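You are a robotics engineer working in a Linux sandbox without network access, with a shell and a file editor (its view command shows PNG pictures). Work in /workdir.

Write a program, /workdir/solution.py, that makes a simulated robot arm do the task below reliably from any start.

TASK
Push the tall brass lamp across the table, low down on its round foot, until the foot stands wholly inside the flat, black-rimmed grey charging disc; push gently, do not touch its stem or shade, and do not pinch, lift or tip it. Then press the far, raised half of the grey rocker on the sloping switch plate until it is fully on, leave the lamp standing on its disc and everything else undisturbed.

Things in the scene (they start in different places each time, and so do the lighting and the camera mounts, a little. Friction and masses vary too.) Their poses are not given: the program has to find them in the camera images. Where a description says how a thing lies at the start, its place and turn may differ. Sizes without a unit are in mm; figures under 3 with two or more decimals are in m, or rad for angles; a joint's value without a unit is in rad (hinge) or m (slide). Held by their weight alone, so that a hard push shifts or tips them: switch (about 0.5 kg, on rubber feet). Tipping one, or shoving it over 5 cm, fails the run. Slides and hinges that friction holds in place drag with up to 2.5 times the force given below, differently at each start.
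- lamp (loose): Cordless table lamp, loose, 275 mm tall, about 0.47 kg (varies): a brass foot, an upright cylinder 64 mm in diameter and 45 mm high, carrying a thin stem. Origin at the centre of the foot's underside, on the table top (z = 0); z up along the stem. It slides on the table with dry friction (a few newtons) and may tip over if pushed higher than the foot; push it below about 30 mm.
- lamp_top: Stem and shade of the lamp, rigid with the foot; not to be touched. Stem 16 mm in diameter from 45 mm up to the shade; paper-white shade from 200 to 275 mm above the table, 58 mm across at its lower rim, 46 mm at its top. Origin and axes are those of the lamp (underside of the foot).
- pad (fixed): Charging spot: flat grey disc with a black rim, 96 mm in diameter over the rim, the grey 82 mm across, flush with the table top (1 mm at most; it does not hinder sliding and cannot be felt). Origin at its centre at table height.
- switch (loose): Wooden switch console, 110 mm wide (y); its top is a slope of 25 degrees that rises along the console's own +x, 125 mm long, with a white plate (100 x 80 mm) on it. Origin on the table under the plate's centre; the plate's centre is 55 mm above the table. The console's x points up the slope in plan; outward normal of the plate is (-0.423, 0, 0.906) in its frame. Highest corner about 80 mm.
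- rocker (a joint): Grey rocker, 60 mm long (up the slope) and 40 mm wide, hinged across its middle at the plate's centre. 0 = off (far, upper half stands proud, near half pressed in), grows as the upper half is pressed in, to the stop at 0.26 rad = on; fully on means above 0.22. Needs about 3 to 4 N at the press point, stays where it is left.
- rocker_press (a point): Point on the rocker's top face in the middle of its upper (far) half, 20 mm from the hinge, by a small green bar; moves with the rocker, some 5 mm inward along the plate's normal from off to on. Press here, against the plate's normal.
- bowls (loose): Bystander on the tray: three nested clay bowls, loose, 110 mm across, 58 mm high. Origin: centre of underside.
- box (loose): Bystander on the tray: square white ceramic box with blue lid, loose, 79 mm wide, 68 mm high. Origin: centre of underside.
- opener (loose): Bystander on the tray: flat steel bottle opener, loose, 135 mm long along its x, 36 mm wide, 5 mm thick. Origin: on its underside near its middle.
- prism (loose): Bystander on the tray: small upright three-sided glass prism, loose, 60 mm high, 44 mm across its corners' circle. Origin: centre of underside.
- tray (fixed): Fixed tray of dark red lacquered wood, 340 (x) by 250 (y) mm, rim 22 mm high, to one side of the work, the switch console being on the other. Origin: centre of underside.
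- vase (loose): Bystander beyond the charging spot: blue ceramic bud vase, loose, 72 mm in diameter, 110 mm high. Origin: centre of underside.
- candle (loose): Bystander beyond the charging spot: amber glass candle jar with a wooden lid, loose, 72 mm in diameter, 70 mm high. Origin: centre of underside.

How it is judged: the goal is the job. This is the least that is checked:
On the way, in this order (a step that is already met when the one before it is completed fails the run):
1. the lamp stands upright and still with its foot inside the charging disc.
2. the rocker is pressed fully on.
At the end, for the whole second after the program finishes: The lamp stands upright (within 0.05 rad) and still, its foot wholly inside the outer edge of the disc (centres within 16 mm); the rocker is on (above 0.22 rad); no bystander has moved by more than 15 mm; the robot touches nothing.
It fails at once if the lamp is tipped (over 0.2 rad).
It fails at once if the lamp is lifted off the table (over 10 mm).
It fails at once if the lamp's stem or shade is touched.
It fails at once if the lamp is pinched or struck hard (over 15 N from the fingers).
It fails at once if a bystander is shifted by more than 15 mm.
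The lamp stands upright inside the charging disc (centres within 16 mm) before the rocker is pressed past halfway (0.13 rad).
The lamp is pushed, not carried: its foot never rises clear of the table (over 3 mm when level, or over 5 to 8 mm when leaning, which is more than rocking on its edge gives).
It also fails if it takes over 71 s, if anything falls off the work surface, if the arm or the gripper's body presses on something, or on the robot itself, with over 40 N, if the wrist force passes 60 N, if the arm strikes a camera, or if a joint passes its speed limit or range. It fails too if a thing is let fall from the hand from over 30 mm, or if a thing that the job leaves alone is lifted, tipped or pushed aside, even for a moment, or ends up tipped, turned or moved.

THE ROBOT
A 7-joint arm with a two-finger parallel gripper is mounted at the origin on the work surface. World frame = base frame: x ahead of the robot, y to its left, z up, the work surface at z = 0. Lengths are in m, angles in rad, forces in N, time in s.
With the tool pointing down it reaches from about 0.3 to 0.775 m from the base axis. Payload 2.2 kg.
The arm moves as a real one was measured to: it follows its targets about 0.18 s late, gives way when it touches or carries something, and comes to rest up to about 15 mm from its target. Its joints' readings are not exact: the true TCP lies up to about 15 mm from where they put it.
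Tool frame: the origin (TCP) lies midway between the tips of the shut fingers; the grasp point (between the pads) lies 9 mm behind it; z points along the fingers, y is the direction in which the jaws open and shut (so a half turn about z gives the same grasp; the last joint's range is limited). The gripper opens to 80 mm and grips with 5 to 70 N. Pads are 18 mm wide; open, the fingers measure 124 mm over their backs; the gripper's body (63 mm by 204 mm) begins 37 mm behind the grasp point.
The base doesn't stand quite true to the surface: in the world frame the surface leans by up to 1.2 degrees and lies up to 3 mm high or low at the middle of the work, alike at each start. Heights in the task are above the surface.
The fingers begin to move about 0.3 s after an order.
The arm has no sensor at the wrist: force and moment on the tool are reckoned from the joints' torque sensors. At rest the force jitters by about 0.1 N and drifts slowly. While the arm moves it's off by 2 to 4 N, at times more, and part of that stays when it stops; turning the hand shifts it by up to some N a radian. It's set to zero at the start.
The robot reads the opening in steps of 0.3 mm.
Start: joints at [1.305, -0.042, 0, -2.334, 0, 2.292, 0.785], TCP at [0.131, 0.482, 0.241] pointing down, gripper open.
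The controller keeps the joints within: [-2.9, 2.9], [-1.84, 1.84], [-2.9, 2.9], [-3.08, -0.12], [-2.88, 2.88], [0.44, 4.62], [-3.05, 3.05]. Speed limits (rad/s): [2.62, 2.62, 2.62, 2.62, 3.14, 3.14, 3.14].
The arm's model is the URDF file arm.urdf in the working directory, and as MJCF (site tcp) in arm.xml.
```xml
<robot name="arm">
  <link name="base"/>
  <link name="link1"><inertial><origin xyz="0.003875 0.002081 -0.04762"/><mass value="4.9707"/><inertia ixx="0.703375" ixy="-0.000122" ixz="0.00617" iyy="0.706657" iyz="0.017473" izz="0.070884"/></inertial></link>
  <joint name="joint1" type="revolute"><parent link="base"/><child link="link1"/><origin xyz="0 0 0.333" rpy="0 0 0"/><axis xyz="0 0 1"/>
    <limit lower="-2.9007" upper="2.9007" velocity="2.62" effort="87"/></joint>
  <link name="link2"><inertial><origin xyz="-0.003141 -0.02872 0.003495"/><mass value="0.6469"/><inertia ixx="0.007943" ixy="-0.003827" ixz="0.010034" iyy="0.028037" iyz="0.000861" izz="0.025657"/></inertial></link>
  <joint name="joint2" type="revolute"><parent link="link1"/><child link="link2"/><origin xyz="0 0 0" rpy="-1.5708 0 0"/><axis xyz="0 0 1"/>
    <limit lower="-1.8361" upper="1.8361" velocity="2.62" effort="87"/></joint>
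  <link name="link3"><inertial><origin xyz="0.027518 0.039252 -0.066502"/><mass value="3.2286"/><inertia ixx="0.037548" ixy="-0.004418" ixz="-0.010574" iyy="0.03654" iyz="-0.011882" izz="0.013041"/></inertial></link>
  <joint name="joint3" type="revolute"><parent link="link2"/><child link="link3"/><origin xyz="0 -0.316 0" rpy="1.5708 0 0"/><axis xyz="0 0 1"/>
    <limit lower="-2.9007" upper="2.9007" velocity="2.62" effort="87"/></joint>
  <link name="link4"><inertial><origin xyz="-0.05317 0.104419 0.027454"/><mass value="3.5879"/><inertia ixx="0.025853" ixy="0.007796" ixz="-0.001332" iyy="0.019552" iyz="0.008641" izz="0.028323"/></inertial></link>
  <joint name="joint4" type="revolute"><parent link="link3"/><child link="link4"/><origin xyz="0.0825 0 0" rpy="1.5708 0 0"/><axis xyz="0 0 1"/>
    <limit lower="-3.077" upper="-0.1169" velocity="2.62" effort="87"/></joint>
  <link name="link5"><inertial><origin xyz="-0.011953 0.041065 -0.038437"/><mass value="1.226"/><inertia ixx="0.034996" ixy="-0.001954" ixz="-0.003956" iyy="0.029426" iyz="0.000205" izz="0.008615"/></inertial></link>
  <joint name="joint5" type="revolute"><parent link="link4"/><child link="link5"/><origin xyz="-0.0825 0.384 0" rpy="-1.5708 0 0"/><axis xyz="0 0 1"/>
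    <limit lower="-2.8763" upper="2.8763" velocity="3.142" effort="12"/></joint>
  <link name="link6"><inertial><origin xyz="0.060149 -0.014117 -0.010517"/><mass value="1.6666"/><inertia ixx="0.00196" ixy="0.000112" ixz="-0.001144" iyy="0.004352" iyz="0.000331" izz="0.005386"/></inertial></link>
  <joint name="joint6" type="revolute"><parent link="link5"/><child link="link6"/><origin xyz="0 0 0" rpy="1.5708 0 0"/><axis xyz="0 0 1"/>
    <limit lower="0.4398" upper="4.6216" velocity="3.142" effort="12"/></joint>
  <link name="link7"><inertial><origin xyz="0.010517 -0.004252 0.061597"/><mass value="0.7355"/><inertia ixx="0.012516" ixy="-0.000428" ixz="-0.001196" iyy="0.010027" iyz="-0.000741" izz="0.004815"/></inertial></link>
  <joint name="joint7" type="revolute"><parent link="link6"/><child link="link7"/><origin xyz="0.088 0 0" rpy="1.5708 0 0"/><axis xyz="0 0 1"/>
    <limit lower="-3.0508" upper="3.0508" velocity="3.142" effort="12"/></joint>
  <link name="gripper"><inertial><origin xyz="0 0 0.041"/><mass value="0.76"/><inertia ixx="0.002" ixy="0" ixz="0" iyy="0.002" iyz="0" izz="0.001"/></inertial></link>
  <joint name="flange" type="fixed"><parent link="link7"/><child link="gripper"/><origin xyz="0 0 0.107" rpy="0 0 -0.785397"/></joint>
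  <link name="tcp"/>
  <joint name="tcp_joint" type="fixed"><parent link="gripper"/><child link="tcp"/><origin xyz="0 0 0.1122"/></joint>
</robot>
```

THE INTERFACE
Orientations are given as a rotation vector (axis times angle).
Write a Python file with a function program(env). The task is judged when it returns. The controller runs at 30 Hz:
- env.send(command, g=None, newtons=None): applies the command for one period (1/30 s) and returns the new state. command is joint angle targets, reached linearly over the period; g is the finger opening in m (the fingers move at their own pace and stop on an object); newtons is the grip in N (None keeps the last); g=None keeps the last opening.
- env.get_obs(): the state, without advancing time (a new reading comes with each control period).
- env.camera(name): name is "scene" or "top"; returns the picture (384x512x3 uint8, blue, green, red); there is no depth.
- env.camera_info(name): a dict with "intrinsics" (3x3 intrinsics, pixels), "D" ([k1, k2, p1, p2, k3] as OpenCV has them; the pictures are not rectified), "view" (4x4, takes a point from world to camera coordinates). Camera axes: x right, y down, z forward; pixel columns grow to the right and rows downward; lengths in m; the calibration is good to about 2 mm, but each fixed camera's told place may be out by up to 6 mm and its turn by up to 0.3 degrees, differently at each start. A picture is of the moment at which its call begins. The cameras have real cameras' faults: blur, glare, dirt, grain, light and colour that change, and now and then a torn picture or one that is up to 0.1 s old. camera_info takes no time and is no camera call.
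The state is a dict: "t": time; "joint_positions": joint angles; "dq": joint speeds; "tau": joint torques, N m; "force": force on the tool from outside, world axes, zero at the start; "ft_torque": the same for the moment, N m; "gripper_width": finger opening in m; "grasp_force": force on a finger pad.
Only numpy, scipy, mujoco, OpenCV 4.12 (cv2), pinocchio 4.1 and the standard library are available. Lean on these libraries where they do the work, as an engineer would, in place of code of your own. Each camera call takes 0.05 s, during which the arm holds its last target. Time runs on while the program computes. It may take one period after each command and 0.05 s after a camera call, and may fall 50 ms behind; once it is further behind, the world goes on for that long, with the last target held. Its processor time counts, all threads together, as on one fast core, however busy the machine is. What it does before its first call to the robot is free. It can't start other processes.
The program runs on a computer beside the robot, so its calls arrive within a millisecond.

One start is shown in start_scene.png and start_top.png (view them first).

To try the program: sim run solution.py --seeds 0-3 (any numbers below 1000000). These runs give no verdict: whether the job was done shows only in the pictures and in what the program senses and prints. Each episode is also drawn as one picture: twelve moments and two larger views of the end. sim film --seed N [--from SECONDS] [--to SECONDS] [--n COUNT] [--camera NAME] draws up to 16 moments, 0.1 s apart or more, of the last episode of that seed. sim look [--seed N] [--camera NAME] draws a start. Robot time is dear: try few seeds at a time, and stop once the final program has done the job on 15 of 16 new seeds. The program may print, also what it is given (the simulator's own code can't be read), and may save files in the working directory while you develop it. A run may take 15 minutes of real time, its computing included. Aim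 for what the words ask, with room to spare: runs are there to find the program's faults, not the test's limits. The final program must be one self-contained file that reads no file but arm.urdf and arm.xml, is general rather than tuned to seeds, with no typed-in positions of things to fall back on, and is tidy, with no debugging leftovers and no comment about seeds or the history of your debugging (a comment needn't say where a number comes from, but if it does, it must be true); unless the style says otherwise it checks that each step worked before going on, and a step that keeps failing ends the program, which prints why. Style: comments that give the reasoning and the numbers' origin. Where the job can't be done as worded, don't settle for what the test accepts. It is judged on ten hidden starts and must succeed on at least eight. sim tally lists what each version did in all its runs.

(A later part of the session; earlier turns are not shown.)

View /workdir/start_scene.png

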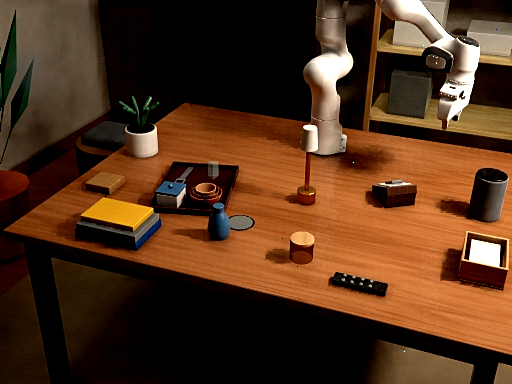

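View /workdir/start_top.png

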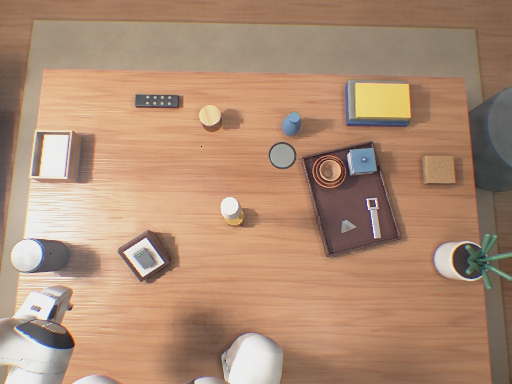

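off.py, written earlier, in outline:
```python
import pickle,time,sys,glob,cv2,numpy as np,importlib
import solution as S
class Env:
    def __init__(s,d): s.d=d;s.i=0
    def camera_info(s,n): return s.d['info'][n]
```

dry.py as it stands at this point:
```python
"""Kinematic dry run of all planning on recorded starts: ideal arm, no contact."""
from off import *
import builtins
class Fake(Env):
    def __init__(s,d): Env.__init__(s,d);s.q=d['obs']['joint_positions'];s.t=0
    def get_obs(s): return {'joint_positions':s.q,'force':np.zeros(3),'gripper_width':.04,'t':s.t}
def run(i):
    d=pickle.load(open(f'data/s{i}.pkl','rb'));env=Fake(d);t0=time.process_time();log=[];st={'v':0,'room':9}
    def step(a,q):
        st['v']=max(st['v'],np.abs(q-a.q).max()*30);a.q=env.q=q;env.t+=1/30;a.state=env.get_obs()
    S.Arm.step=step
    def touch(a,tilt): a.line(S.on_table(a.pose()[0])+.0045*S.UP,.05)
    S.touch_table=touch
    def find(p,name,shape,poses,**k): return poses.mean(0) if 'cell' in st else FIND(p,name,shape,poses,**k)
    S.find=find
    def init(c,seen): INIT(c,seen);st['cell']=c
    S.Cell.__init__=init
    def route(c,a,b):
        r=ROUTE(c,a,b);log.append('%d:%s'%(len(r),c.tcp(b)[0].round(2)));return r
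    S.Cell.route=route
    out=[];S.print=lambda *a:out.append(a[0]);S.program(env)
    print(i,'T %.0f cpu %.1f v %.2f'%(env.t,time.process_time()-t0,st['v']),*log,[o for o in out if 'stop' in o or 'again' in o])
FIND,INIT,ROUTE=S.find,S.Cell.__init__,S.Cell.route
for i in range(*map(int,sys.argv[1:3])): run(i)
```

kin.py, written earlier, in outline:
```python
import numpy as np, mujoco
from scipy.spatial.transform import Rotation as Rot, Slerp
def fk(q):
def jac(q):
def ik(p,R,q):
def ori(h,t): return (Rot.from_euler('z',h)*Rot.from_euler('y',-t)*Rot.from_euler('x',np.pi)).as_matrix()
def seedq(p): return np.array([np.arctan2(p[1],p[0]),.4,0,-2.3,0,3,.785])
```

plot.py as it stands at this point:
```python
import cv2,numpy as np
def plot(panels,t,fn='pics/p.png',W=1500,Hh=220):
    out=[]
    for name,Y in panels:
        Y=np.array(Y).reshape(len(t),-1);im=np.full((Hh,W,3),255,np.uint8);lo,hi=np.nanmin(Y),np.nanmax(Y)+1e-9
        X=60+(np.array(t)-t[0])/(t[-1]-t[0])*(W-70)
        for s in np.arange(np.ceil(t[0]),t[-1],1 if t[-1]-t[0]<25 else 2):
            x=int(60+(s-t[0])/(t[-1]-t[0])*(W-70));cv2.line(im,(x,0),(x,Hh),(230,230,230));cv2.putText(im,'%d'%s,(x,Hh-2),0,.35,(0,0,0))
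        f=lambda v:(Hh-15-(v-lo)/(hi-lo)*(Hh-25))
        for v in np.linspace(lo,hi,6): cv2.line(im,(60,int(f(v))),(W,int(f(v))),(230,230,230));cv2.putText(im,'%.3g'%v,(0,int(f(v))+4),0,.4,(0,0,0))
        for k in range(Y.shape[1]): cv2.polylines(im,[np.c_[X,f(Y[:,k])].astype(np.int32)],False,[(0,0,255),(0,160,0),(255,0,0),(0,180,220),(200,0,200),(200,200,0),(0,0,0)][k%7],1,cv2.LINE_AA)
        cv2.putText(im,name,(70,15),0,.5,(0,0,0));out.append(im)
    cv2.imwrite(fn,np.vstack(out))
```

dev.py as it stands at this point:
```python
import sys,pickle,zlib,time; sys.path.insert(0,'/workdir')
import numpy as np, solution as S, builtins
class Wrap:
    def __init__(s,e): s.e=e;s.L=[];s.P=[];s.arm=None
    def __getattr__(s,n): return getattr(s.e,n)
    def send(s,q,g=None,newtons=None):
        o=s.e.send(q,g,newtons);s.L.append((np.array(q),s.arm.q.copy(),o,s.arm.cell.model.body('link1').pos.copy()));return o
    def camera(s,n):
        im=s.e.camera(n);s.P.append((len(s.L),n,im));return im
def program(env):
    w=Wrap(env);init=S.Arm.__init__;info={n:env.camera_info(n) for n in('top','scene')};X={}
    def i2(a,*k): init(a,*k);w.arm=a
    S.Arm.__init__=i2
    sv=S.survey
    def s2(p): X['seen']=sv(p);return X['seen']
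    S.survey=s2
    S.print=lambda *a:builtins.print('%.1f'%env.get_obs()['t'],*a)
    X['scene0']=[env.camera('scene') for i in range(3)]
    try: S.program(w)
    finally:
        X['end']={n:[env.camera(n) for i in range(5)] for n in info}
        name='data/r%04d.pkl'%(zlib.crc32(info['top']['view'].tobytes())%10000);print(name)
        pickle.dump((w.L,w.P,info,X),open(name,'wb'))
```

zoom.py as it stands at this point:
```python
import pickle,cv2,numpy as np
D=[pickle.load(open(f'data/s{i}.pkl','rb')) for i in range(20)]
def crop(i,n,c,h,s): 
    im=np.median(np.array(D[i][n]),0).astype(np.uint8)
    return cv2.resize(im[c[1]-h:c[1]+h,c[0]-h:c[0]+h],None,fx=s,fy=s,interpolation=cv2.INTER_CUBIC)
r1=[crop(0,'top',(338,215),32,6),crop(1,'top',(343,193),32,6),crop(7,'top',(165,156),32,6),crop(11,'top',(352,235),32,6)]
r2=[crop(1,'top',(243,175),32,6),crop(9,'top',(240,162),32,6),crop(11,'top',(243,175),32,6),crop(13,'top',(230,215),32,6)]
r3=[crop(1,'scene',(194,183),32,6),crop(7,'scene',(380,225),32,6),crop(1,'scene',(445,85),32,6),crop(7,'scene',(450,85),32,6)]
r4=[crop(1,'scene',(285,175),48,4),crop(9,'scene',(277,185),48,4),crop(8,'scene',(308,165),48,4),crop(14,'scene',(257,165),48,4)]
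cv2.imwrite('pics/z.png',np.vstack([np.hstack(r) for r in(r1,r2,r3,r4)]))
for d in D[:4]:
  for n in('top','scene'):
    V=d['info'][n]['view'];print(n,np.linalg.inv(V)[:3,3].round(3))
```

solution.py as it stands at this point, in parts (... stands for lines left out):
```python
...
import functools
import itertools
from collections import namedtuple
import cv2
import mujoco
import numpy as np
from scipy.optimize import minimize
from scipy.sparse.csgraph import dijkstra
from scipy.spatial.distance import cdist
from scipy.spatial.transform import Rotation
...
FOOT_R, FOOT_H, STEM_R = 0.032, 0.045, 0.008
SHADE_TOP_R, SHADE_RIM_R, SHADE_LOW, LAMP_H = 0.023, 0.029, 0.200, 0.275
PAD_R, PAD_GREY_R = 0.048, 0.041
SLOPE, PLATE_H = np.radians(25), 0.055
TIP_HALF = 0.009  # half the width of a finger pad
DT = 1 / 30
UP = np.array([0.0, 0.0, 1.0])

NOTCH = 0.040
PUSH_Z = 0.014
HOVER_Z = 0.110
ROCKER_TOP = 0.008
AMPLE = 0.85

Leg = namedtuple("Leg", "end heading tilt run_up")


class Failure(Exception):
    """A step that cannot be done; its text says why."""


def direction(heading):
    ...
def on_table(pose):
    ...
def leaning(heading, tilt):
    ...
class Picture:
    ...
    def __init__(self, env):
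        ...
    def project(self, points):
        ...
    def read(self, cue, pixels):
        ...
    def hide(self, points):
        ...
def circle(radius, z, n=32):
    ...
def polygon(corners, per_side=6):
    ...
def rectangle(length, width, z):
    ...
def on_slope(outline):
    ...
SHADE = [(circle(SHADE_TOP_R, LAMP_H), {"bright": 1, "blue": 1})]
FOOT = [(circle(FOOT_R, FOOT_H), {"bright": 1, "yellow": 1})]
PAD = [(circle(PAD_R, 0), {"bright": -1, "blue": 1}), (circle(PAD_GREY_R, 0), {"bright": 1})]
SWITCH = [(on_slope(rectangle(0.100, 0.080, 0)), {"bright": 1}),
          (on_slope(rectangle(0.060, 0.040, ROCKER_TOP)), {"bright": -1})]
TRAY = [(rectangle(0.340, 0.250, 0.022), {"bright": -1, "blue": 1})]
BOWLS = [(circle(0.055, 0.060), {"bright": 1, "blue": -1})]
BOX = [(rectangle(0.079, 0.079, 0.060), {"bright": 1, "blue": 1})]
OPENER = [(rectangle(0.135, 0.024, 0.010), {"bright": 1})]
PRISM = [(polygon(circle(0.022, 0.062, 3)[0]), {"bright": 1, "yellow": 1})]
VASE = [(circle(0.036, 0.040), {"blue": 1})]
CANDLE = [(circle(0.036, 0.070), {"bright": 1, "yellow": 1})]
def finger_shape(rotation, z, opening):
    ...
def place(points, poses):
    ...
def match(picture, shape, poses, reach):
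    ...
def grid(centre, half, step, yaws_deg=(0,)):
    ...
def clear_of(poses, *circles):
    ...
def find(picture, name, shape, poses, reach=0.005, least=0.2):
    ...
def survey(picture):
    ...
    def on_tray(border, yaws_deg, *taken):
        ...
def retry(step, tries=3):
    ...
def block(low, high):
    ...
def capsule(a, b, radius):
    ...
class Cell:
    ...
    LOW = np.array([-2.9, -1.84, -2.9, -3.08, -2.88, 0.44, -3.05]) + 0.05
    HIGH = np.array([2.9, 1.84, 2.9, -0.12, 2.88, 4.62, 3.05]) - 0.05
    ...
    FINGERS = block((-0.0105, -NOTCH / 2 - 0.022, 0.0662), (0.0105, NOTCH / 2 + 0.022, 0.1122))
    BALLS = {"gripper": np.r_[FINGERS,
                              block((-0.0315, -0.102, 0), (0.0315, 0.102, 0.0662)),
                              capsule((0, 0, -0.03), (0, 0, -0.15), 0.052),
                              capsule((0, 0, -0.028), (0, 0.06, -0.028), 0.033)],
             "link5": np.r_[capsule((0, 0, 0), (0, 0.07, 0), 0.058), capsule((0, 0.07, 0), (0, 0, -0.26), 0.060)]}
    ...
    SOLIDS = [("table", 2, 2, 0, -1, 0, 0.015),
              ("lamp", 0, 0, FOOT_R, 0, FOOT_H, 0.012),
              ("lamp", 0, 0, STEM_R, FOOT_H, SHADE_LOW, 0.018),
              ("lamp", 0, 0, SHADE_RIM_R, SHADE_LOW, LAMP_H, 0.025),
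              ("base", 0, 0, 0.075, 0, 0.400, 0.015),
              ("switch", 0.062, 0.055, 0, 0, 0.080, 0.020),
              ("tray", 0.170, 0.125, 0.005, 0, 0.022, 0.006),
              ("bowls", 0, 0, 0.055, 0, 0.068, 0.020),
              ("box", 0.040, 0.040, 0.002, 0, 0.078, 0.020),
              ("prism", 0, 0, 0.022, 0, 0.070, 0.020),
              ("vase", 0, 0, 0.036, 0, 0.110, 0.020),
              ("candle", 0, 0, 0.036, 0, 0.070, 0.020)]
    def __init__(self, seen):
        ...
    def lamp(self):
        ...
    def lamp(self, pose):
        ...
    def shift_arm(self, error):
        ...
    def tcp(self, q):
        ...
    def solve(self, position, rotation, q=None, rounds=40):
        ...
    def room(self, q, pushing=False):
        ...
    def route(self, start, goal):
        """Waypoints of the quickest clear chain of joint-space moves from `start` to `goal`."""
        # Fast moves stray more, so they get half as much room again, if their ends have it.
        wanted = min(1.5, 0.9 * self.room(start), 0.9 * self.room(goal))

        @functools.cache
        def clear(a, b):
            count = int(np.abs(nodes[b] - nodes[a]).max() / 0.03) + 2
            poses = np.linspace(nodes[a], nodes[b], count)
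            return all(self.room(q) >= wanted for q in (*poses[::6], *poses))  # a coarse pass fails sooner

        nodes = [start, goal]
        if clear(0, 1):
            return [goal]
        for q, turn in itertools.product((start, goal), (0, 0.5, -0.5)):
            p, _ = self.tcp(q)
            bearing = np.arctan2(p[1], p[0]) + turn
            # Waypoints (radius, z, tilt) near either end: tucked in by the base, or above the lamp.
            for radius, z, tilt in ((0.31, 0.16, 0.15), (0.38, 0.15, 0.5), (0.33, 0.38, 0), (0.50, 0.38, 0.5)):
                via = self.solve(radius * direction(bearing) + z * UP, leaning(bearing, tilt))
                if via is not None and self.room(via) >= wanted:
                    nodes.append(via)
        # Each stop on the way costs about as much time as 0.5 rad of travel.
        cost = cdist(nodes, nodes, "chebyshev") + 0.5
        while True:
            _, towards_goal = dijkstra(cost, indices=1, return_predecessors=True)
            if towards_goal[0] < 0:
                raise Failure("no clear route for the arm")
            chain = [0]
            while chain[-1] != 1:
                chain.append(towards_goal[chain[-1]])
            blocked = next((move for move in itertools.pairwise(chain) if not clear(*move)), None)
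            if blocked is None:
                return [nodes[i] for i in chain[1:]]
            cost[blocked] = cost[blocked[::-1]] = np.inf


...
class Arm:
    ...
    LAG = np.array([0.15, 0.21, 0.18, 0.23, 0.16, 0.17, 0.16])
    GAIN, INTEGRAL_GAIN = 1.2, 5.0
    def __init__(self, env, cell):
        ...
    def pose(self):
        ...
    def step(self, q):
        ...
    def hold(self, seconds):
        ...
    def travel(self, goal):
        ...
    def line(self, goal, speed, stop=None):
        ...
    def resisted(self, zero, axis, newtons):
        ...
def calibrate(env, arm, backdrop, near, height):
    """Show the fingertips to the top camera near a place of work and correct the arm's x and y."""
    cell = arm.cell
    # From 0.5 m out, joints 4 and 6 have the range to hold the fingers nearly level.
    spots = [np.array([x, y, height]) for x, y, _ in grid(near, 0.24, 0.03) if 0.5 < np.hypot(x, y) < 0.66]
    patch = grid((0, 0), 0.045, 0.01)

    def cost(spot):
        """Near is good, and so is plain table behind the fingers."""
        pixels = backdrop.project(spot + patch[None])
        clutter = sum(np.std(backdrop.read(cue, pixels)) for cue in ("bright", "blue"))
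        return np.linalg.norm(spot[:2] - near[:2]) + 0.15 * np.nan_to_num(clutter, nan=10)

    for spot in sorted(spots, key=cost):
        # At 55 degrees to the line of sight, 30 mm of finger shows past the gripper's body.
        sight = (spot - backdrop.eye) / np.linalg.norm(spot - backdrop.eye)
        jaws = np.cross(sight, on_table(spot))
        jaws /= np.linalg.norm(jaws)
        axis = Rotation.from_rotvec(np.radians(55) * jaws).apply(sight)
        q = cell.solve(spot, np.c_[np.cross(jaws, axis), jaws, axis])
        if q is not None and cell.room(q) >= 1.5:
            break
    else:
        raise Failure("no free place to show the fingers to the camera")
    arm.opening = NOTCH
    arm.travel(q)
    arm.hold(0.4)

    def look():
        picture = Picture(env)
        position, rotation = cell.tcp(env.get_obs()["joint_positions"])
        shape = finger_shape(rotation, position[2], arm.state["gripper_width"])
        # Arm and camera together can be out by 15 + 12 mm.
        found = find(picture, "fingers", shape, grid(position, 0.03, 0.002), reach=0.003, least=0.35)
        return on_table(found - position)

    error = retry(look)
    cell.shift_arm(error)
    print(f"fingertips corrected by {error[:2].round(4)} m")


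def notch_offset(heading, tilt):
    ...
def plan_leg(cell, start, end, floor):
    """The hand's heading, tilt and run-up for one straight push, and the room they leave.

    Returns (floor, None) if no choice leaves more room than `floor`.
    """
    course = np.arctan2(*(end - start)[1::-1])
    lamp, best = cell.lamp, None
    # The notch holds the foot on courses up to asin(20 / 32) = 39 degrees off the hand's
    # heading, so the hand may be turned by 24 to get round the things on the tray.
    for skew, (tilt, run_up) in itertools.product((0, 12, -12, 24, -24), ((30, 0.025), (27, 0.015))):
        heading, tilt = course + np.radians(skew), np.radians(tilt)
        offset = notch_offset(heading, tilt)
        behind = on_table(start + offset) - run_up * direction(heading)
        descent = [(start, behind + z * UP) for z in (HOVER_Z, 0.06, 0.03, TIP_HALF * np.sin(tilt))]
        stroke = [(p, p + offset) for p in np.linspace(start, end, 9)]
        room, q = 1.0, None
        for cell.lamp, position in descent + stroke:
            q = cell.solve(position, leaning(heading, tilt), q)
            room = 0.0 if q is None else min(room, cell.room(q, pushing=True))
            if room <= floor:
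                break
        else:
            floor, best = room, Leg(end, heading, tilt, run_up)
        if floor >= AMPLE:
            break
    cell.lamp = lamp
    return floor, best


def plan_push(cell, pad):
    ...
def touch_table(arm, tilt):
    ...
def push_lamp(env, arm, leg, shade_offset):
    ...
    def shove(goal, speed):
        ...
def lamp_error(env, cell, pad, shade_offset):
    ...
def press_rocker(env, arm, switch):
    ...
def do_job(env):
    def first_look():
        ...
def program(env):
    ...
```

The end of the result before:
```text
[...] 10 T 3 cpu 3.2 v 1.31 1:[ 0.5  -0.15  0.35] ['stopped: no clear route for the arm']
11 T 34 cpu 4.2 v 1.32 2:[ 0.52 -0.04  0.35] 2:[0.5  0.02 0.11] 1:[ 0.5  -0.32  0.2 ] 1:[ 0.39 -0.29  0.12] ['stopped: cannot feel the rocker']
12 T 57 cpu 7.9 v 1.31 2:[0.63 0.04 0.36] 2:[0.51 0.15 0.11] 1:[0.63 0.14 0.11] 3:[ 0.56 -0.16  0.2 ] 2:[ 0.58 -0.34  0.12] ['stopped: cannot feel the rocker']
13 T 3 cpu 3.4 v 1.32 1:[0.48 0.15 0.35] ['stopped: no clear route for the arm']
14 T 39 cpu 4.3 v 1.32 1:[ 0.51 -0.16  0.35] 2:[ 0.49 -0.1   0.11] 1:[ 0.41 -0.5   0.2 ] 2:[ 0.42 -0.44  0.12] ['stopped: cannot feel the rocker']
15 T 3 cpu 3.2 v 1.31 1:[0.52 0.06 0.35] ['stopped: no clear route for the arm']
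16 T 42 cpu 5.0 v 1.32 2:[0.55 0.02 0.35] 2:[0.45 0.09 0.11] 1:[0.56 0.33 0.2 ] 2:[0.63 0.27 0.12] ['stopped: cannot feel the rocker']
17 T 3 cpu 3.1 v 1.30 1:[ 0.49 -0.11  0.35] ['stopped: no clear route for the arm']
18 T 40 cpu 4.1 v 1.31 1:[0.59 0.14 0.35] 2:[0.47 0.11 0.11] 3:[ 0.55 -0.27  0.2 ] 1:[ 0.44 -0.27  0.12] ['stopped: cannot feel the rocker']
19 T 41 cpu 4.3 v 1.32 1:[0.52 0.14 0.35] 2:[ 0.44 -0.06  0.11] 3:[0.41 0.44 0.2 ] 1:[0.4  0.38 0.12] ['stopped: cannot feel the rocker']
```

```bash
cd /workdir; cat > dbg.py <<'E'
from off import *
np.set_printoptions(precision=2,suppress=True)
d=pickle.load(open('data/s0.pkl','rb'));seen=S.survey(S.Picture(Env(d)));c=S.Cell(seen);pad=S.on_table(seen['pad'])
end,h,t,ru=S.plan_push(c,pad)[0];st=S.on_table(c.lamp+S.notch_offset(h,t))-ru*S.direction(h)
for z in(.11,.06,.014):
    q=c.solve(st+z*S.UP,S.leaning(h,t));print(z,q,c.room(q))
q=c.solve(st+.11*S.UP,S.leaning(h,t));print(c.tcp(q)[0])
for turn in(0,.5,-.5):
  for r,z,tl in ((0.31, 0.16, 0.15), (0.38, 0.15, 0.5), (0.33, 0.38, 0), (0.50, 0.38, 0.5)):
    b=.13+turn;v=c.solve(r*S.direction(b)+z*S.UP,S.leaning(b,tl));print(turn,r,z,v,v is not None and np.array([c.room(x) for x in np.linspace(v,q,8)]))
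E
python3 dbg.py
```

```text
0.11 [ 0.13  0.14 -0.   -2.94  0.    3.6   0.79] 1.537729532978569
0.06 [ 0.13  0.38 -0.   -2.87  0.    3.77  0.79] 1.9714338323033416
0.014 [ 0.13  0.58 -0.   -2.8   0.    3.9   0.79] 0.5833332793660172
[0.42 0.05 0.11]
0 0.31 0.16 None False
0 0.38 0.15 None False
0 0.33 0.38 [ 0.13 -0.73  0.   -2.58 -0.    1.84  0.79] [6.   3.53 1.42 0.39 0.   0.   0.39 1.54]
0 0.5 0.38 [ 0.13 -0.42  0.   -2.53 -0.    2.61  0.79] [4.   2.14 0.33 0.   0.   0.   0.12 1.54]
0.5 0.31 0.16 None False
0.5 0.38 0.15 None False
0.5 0.33 0.38 [ 0.63 -0.73  0.   -2.58 -0.    1.84  0.79] [7.5  5.25 3.03 0.87 0.   0.   0.35 1.54]
0.5 0.5 0.38 [ 0.63 -0.42  0.   -2.53 -0.    2.61  0.79] [6.66 4.41 2.15 0.19 0.   0.   0.08 1.54]
-0.5 0.31 0.16 None False
-0.5 0.38 0.15 None False
-0.5 0.33 0.38 [-0.37 -0.73  0.   -2.58 -0.    1.84  0.79] [7.43 5.18 2.97 0.84 0.   0.   0.35 1.54]
-0.5 0.5 0.38 [-0.37 -0.42  0.   -2.53 -0.    2.61  0.79] [6.55 4.31 2.06 0.08 0.   0.   0.07 1.54]
```

```bash
cd /workdir; python3 - <<'E'
s=open('solution.py').read()
a=s.index('            # Waypoints (radius'); b=s.index('        # Each stop on')
s=s[:a]+'''            # Waypoints near either end: swung aside, tucked in by the base, or above the lamp.
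            vias = [self.solve(radius * direction(bearing) + z * UP, leaning(bearing, tilt))
                    for radius, z, tilt in ((0.33, 0.12, 0.1), (0.32, 0.25, 0), (0.48, 0.38, 0.5))]
            if turn:
                vias.append(q + turn * np.eye(7)[0])
            nodes += [via for via in vias if via is not None and self.room(via) >= wanted]
'''+s[b:]
s=s.replace('HOVER_Z = 0.110','HOVER_Z = 0.070').replace('(HOVER_Z, 0.06, 0.03, TIP','(HOVER_Z, 0.035, TIP')
open('solution.py','w').write(s)
E
OMP_NUM_THREADS=1 python3 dry.py 0 20
```

```text
0 T 38 cpu 4.3 v 1.32 2:[ 0.5  -0.03  0.35] 3:[0.42 0.05 0.07] 1:[ 0.55 -0.26  0.2 ] 1:[ 0.44 -0.26  0.12] ['stopped: cannot feel the rocker']
1 T 38 cpu 3.9 v 1.32 2:[0.62 0.02 0.36] 2:[0.53 0.13 0.07] 2:[ 0.51 -0.36  0.2 ] 1:[ 0.5  -0.27  0.12] ['stopped: cannot feel the rocker']
2 T 38 cpu 3.9 v 1.32 1:[ 0.58 -0.04  0.35] 2:[ 0.49 -0.1   0.07] 2:[0.41 0.45 0.2 ] 2:[0.48 0.39 0.12] ['stopped: cannot feel the rocker']
3 T 38 cpu 3.8 v 1.32 1:[0.5  0.08 0.35] 3:[0.39 0.03 0.07] 2:[ 0.57 -0.26  0.2 ] 1:[ 0.46 -0.26  0.12] ['stopped: cannot feel the rocker']
4 T 39 cpu 4.2 v 1.33 1:[0.53 0.07 0.35] 3:[ 0.42 -0.08  0.07] 2:[0.42 0.48 0.2 ] 1:[0.5  0.41 0.12] ['stopped: cannot feel the rocker']
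5 T 34 cpu 3.7 v 1.32 1:[0.54 0.14 0.35] 2:[0.54 0.1  0.07] 1:[0.39 0.46 0.2 ] 1:[0.34 0.4  0.12] ['stopped: cannot feel the rocker']
6 T 35 cpu 3.7 v 1.32 1:[0.59 0.19 0.35] 2:[0.51 0.09 0.07] 2:[ 0.46 -0.38  0.2 ] 1:[ 0.5  -0.29  0.12] ['stopped: cannot feel the rocker']
7 T 37 cpu 4.0 v 1.32 2:[ 0.52 -0.03  0.35] 2:[0.47 0.14 0.07] 1:[0.47 0.34 0.2 ] 2:[0.6  0.34 0.12] ['stopped: cannot feel the rocker']
8 T 41 cpu 4.2 v 1.33 2:[ 0.51 -0.1   0.35] 2:[0.39 0.1  0.07] 2:[ 0.48 -0.39  0.2 ] 1:[ 0.37 -0.36  0.12] ['stopped: cannot feel the rocker']
9 T 32 cpu 3.5 v 1.32 2:[ 0.56 -0.09  0.35] 2:[ 0.58 -0.01  0.07] 1:[ 0.51 -0.4   0.2 ] 1:[ 0.46 -0.34  0.12] ['stopped: cannot feel the rocker']
10 T 35 cpu 3.7 v 1.33 1:[ 0.5  -0.15  0.35] 3:[ 0.44 -0.06  0.07] 1:[ 0.48 -0.35  0.2 ] 1:[ 0.38 -0.29  0.12] ['stopped: cannot feel the rocker']
11 T 32 cpu 3.5 v 1.31 2:[ 0.52 -0.04  0.35] 2:[0.5  0.02 0.07] 1:[ 0.5  -0.32  0.2 ] 1:[ 0.39 -0.29  0.12] ['stopped: cannot feel the rocker']
12 T 55 cpu 6.3 v 1.32 2:[0.63 0.04 0.36] 2:[0.51 0.15 0.07] 2:[0.63 0.14 0.07] 2:[ 0.56 -0.16  0.2 ] 2:[ 0.58 -0.34  0.12] ['stopped: cannot feel the rocker']
13 T 38 cpu 3.7 v 1.32 1:[0.48 0.15 0.35] 3:[0.36 0.08 0.07] 1:[0.38 0.41 0.2 ] 1:[0.36 0.35 0.12] ['stopped: cannot feel the rocker']
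14 T 36 cpu 3.8 v 1.31 1:[ 0.51 -0.16  0.35] 2:[ 0.49 -0.1   0.07] 1:[ 0.41 -0.5   0.2 ] 2:[ 0.42 -0.44  0.12] ['stopped: cannot feel the rocker']
15 T 39 cpu 3.8 v 1.31 1:[0.52 0.06 0.35] 3:[ 0.4  -0.06  0.07] 1:[0.41 0.44 0.2 ] 2:[0.48 0.38 0.12] ['stopped: cannot feel the rocker']
16 T 42 cpu 3.9 v 1.33 2:[0.55 0.02 0.35] 2:[0.45 0.09 0.07] 2:[0.56 0.33 0.2 ] 2:[0.63 0.27 0.12] ['stopped: cannot feel the rocker']
17 T 37 cpu 3.8 v 1.31 1:[ 0.49 -0.11  0.35] 3:[ 0.4  -0.02  0.07] 2:[ 0.5 -0.4  0.2] 1:[ 0.48 -0.34  0.12] ['stopped: cannot feel the rocker']
18 T 36 cpu 3.5 v 1.32 1:[0.59 0.14 0.35] 2:[0.47 0.11 0.07] 2:[ 0.55 -0.27  0.2 ] 1:[ 0.44 -0.27  0.12] ['stopped: cannot feel the rocker']
19 T 38 cpu 3.6 v 1.33 1:[0.52 0.14 0.35] 2:[ 0.44 -0.06  0.07] 2:[0.41 0.44 0.2 ] 1:[0.4  0.38 0.12] ['stopped: cannot feel the rocker']
```

```bash
cd /workdir; python3 - <<'E'
s=open('solution.py').read()
s=s.replace("AMPLE = 0.85\n","AMPLE = 0.85\nSIDE_LIMIT = 0.38\n")
s=s.replace("nodes += [via for via in vias if via is not None and self.room(via) >= wanted]","""nodes += [via for via in vias if via is not None
                      and abs(self.tcp(via)[0][1]) < SIDE_LIMIT and self.room(via) >= wanted]""")
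s=s.replace("grid(near, 0.24, 0.03) if 0.5 < np.hypot(x, y) < 0.66]","grid(near, 0.24, 0.03)\n             if 0.5 < np.hypot(x, y) < 0.66 and abs(y) < SIDE_LIMIT]")
open('solution.py','w').write(s)
E
cat > an.py <<'E'
import sys,pickle,numpy as np;from kin import fk;from plot import *
L,P,I,X=pickle.load(open(f'data/r{sys.argv[1]}.pkl','rb'))
a,b=map(float,sys.argv[2:4]);L=[l for l in L if a<=l[2]['t']<=b]
t=[l[2]['t'] for l in L];off=np.array([l[3]-[0,0,.333] for l in L])
pr=np.array([fk(l[1])[0] for l in L])+off;pm=np.array([fk(l[2]['joint_positions'])[0] for l in L])+off
plot([('pos',pm),('err mm',np.clip((pm-pr)*1e3,-12,12)),('qerr',np.clip([l[2]['joint_positions']-l[1] for l in L],-.04,.04)),('F',[l[2]['force'] for l in L]),('z',np.clip(np.c_[pr[:,2],pm[:,2]],-1,float(sys.argv[4]) if len(sys.argv)>4 else .03)*1e3),('grasp',[l[2]['grasp_force'] for l in L])],t)
E
sim run dev.py --seeds 0
```

```text
seed 0: ran (39.33 s, 0.46 s of it while the program computed)
  peaks (forces smoothed over 0.04 s; joint_speed as a share of its limit): {'wrist_N': 18.59, 'joint_speed': 0.56}
  printed:
    4.3 fingertips corrected by [-0.0004 -0.0001] m
    4.3 pushing 0.194 m, heading 0.12, tilt 0.52
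    11.1 height corrected by -0.0027 m
    14.6 left [0.191  0.0226 0.    ] slip [-0.0021  0.001   0.    ]
    18.1 left [0.1116 0.0128 0.    ] slip [-0.004   0.0012  0.    ]
    21.6 left [0.0295 0.0049 0.    ] slip [-0.0029  0.0002  0.    ]
    23.0 left [0.0139 0.0025 0.    ] slip [-0.002   0.0002  0.    ]
    24.8 left [0.0007 0.0003 0.    ] slip [-0.003   0.0002  0.    ]
    28.9 fingertips corrected by [-0.0113 -0.0165] m
    29.2 lamp is 1.0 mm from the disc's centre
    35.7 depth 0.006478376032678402 [0.0023 0.0001 0.0065]
    data/r2181.pkl
seed 0 drawn, picture: /workdir/pics/film_25_0.png
1 run
```

```bash
cd /workdir; python3 an.py 2181 8 27; cp pics/p.png pics/p1.png; python3 an.py 2181 31 40 .09
cat > pv.py <<'E'
import sys,pickle,numpy as np,cv2;from kin import fk
L,P,I,X=pickle.load(open(f'data/r{sys.argv[1]}.pkl','rb'));P=[p for p in P if p[1]=='top']
ims=[]
for k in range(5,len(P),5):
    n=P[k][0];im=np.median([p[2] for p in P[k:k+5]],0).astype(np.uint8);l=L[n-1]
    p=fk(l[2]['joint_positions'])[0]+l[3]-[0,0,.333];h=I['top']['intrinsics']@I['top']['view'][:3]@np.r_[p,1];u=h[:2]/h[2]
    z=cv2.resize(cv2.getRectSubPix(im,(100,100),(u[0],u[1]-15)),None,fx=4,fy=4,interpolation=cv2.INTER_CUBIC);cv2.circle(z,(200,260),3,(0,255,0),-1)
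    cv2.putText(z,'%.1f'%l[2]['t'],(5,20),0,.7,(0,0,0),2);ims.append(z)
ims+=[ims[0]*0]*(-len(ims)%4)
cv2.imwrite('pics/z.png',np.vstack([np.hstack(ims[i:i+4]) for i in range(0,len(ims),4)]))
E
python3 pv.py 2181
```

View /workdir/pics/film_25_0.png

View /workdir/pics/p1.png

View /workdir/pics/p.png

View /workdir/pics/z.png

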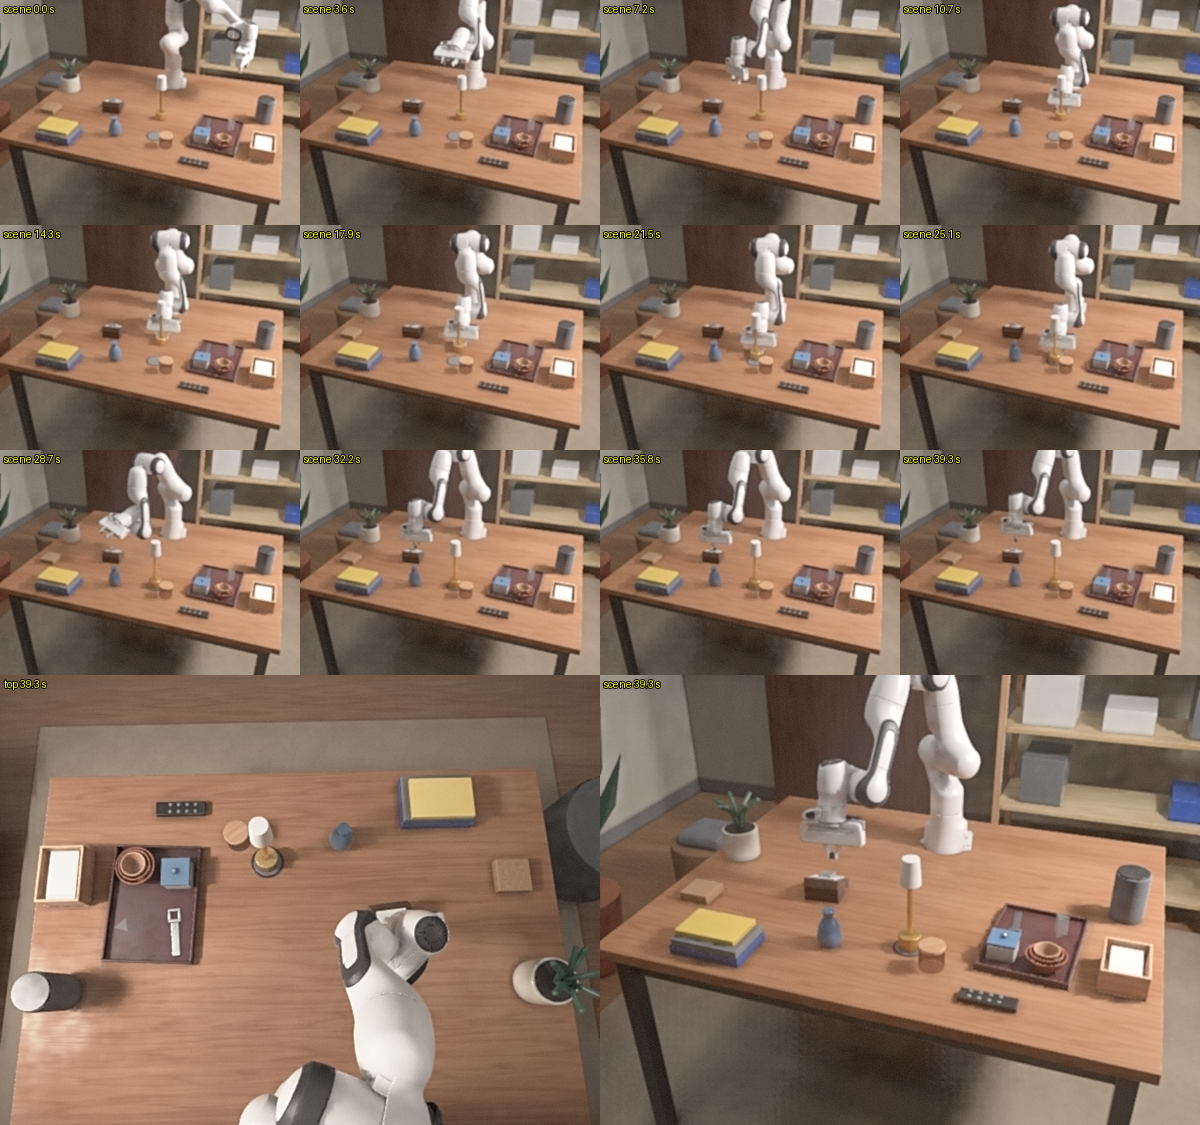

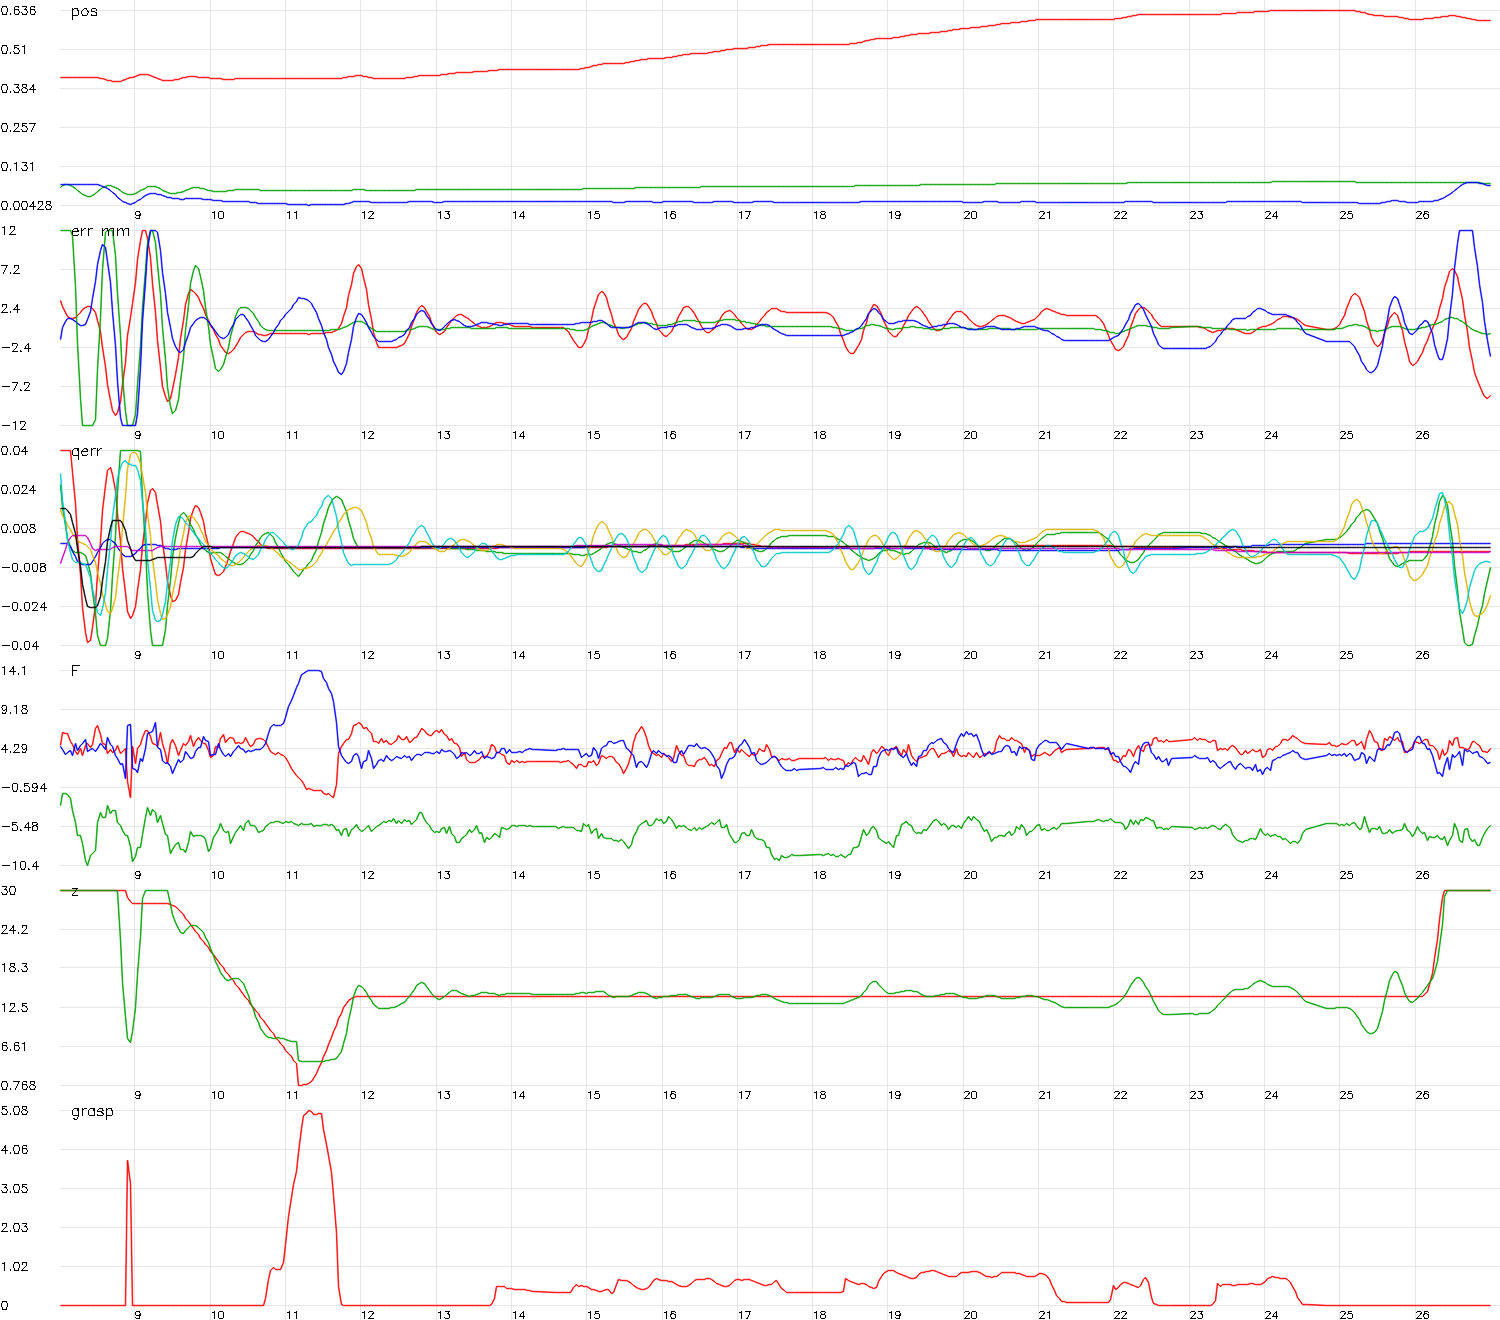

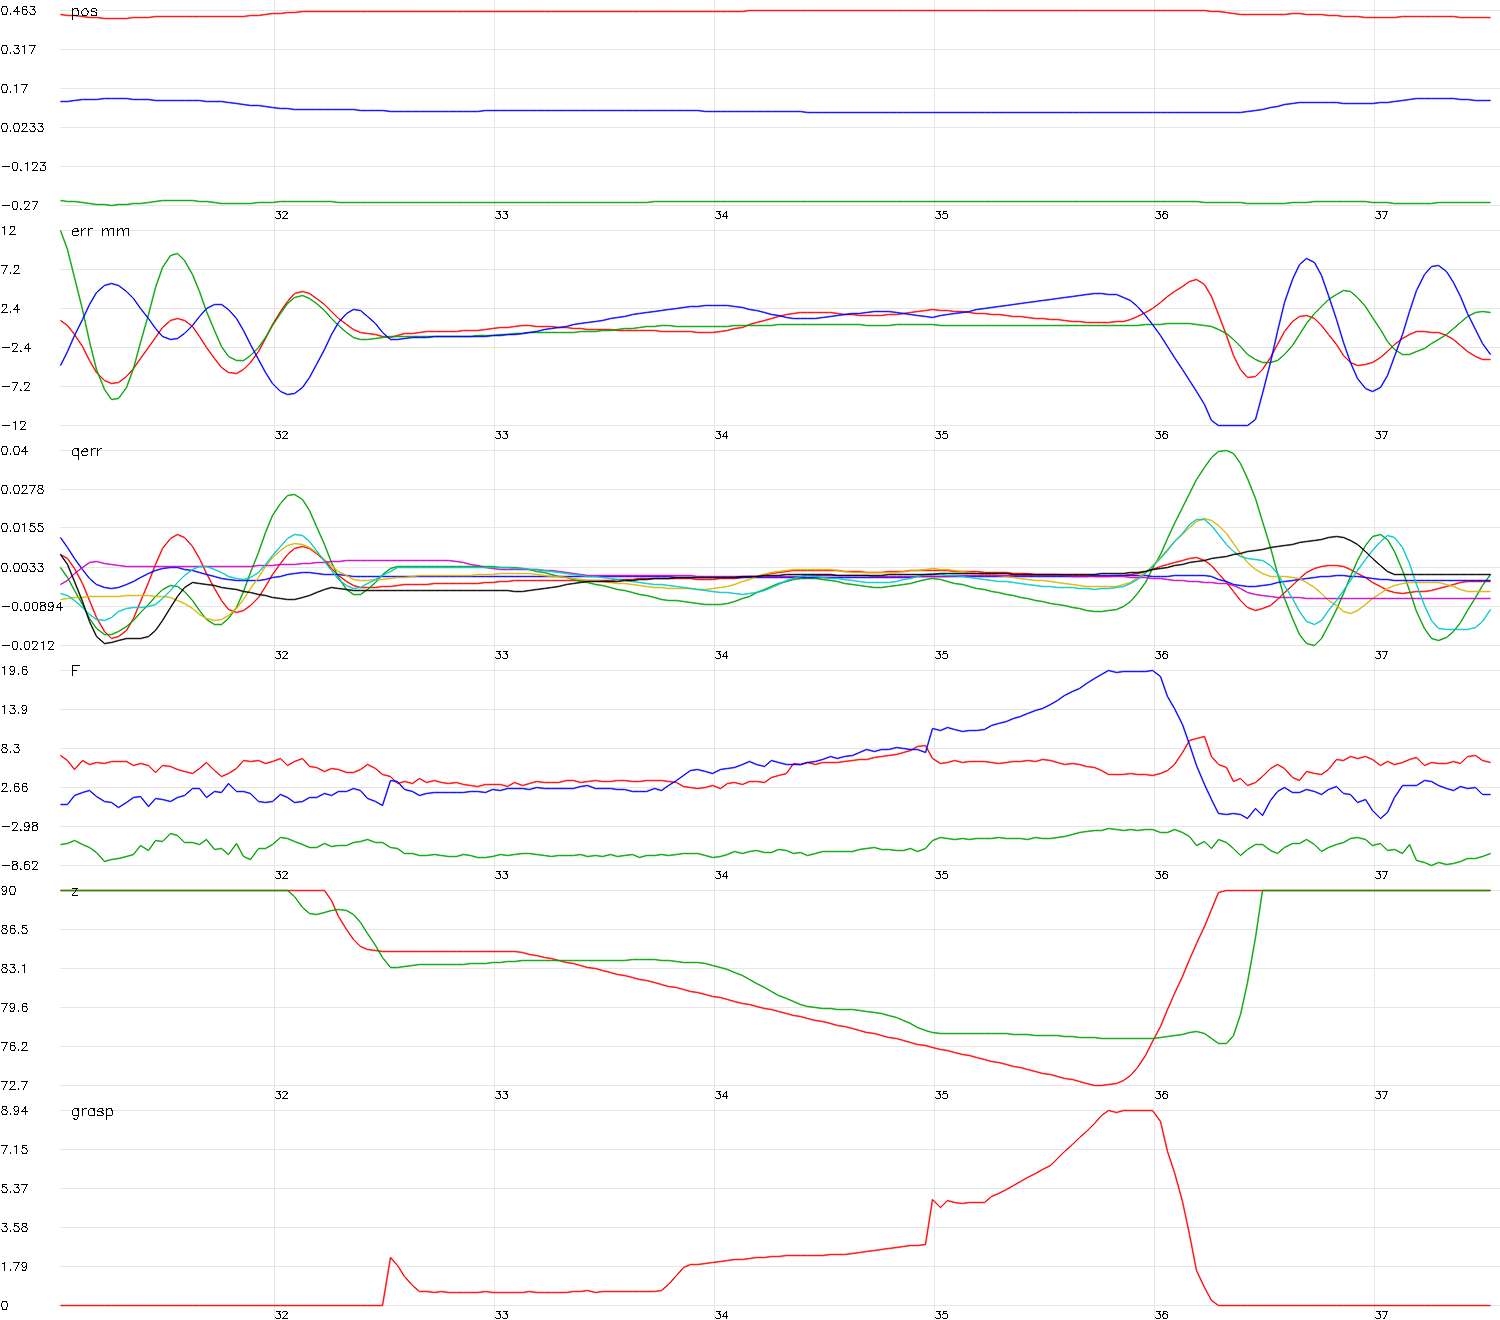

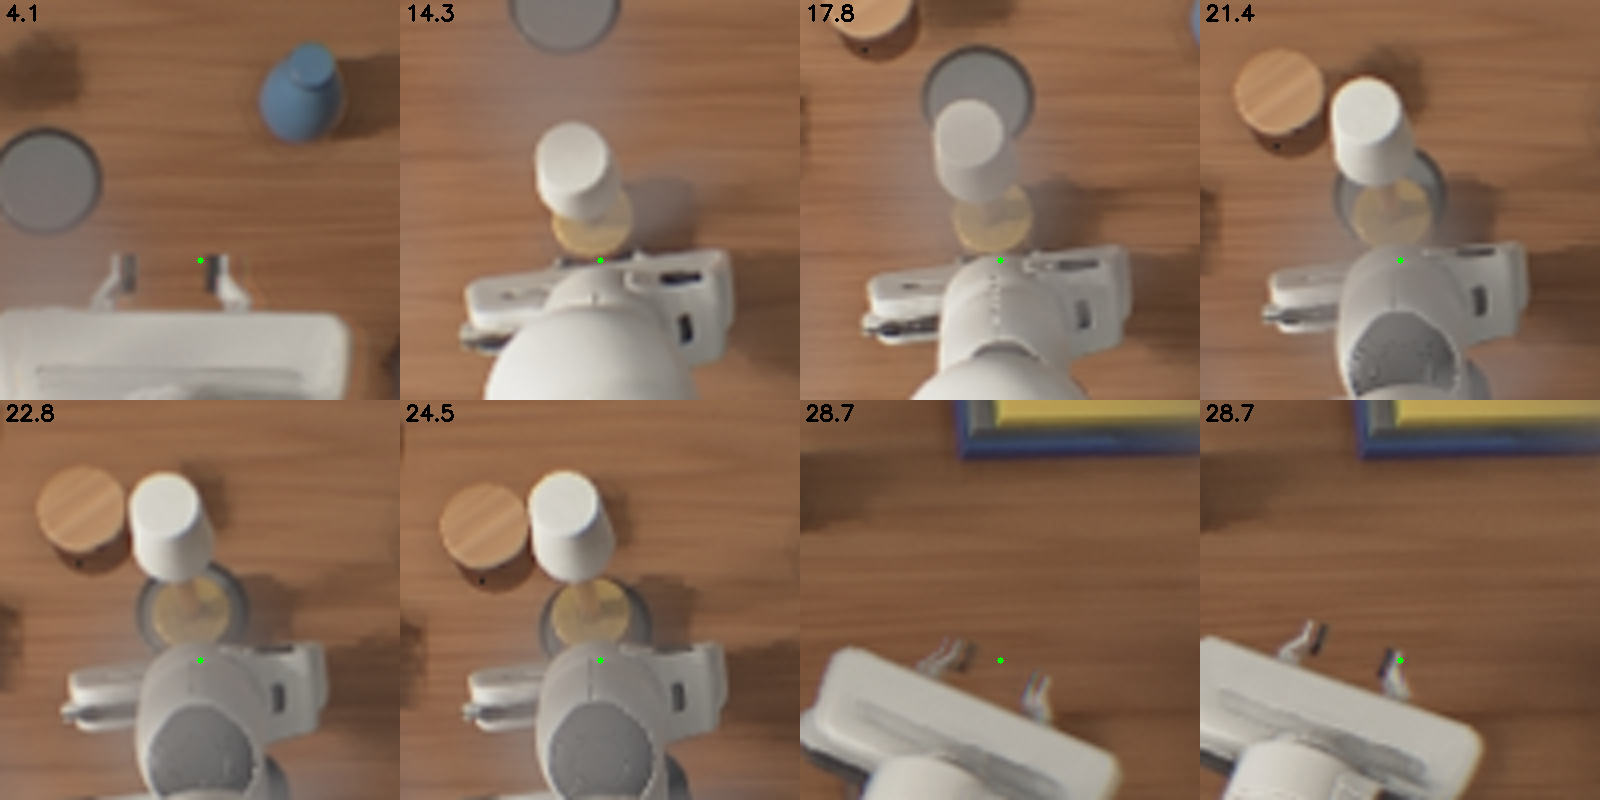

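```bash
cd /workdir; cat > sur.py <<'E'
import numpy as np,mujoco,pickle
from scipy.optimize import least_squares
class Sur:
    """joint PD + cartesian PD + friction + delay + filter"""
    def __init__(s,x,q0):
        s.m=m=mujoco.MjModel.from_xml_path('arm.xml');m.opt.gravity[:]=0;m.opt.timestep=1/240;m.opt.integrator=mujoco.mjtIntegrator.mjINT_IMPLICITFAST
        s.d=mujoco.MjData(m);s.d.qpos[:]=q0;x=np.exp(x)
        s.kq=np.array([40,30,50,25,35,25,10])*x[0];m.dof_damping[:]=np.array([4,6,5,5,3,2,1])*x[1]
        s.kx=np.array([750*x[2]]*3+[15*x[3]]*3);s.dx=np.array([37*x[4]]*3+[2*x[5]]*3)
        s.delay=.03*x[6];s.tf=.03*x[7];m.dof_frictionloss[:]=x[8:15]*np.array([2,2,2,2,.8,.8,.5]);m.dof_armature[:]+=.1*x[15]
        m.dof_solimp[:,:2]=.999;m.dof_solref[:,0]=.009
        s.T=[0.];s.C=[np.array(q0)];s.t=0;s.f=np.array(q0);s.J=np.zeros((6,7))
    def send(s,c,dt=1/30):
        s.T.append(s.t+1/30);s.C.append(np.array(c));m,d=s.m,s.d
        if dt>.04: s.T.append(s.t+dt);s.C.append(np.array(c))
        T=np.array(s.T[-8:]);C=np.array(s.C[-8:]);n=int(round(dt*240))
        ts=s.t+(np.arange(n)+1)/240-s.delay;cs=np.array([np.interp(ts,T,C[:,j]) for j in range(7)]).T
        mujoco.mj_kinematics(m,d);mujoco.mj_comPos(m,d);mujoco.mj_jacSite(m,d,s.J[:3],s.J[3:],0);J=s.J
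        K=J.T*s.kx@J+np.diag(s.kq);D=J.T*s.dx@J;a=1-np.exp(-1/240/s.tf)
        for c in cs:
            s.f=s.f+a*(c-s.f);d.qfrc_applied[:]=K@(s.f-d.qpos)-D@d.qvel;mujoco.mj_step(m,d)
        s.t+=dt;return d.qpos.copy()
if __name__=='__main__':
    L,*_=pickle.load(open('data/r2181.pkl','rb'));A=[(l[0],l[2]) for l in L]
    B=pickle.load(open('data/e2_939.pkl','rb'))[0]
    segs=[[a for a in A if a[1]['t']<10.5],[a for a in A if 18.2<a[1]['t']<32.3],[b for b in B if 35.5<b[1]['t']<48.5]]
    def res(x):
        r=[]
        for S in segs:
            s=Sur(x,S[0][1]['joint_positions']);s.C=[S[0][0]];s.f=S[0][0].copy()
            for (c,o),(c2,o2) in zip(S[:-1],S[1:]):
                gap=o2['t']-o['t']-1/30
                if gap>.01: s.send(c,max(gap,1/30))
                r.append(s.send(c2)-o2['joint_positions'])
        return np.r_[np.ravel(r),.01*x]
    x=np.zeros(16);print(np.std(res(x)))
    def jac(x):
        r=res(x);return np.array([(res(x+.03*e)-r)/.03 for e in np.eye(16)]).T
    f=least_squares(res,x,jac,max_nfev=14);print(np.std(f.fun),np.exp(f.x).round(2),f.fun[:-16].reshape(-1,7).std(0));np.save('sur.npy',f.x)
E
time OMP_NUM_THREADS=1 python3 sur.py
```

```text
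0.012315978605610933
0.004025173722209725 [1.12 1.06 0.42 1.25 0.78 1.25 1.95 0.6  0.58 0.56 0.46 0.39 1.2  0.88
 1.09 0.09] [0.0034778  0.00308003 0.00204312 0.00323519 0.00146821 0.00313574
 0.00183277]

real	1m40.880s
user	1m36.240s
sys	0m0.568s
```

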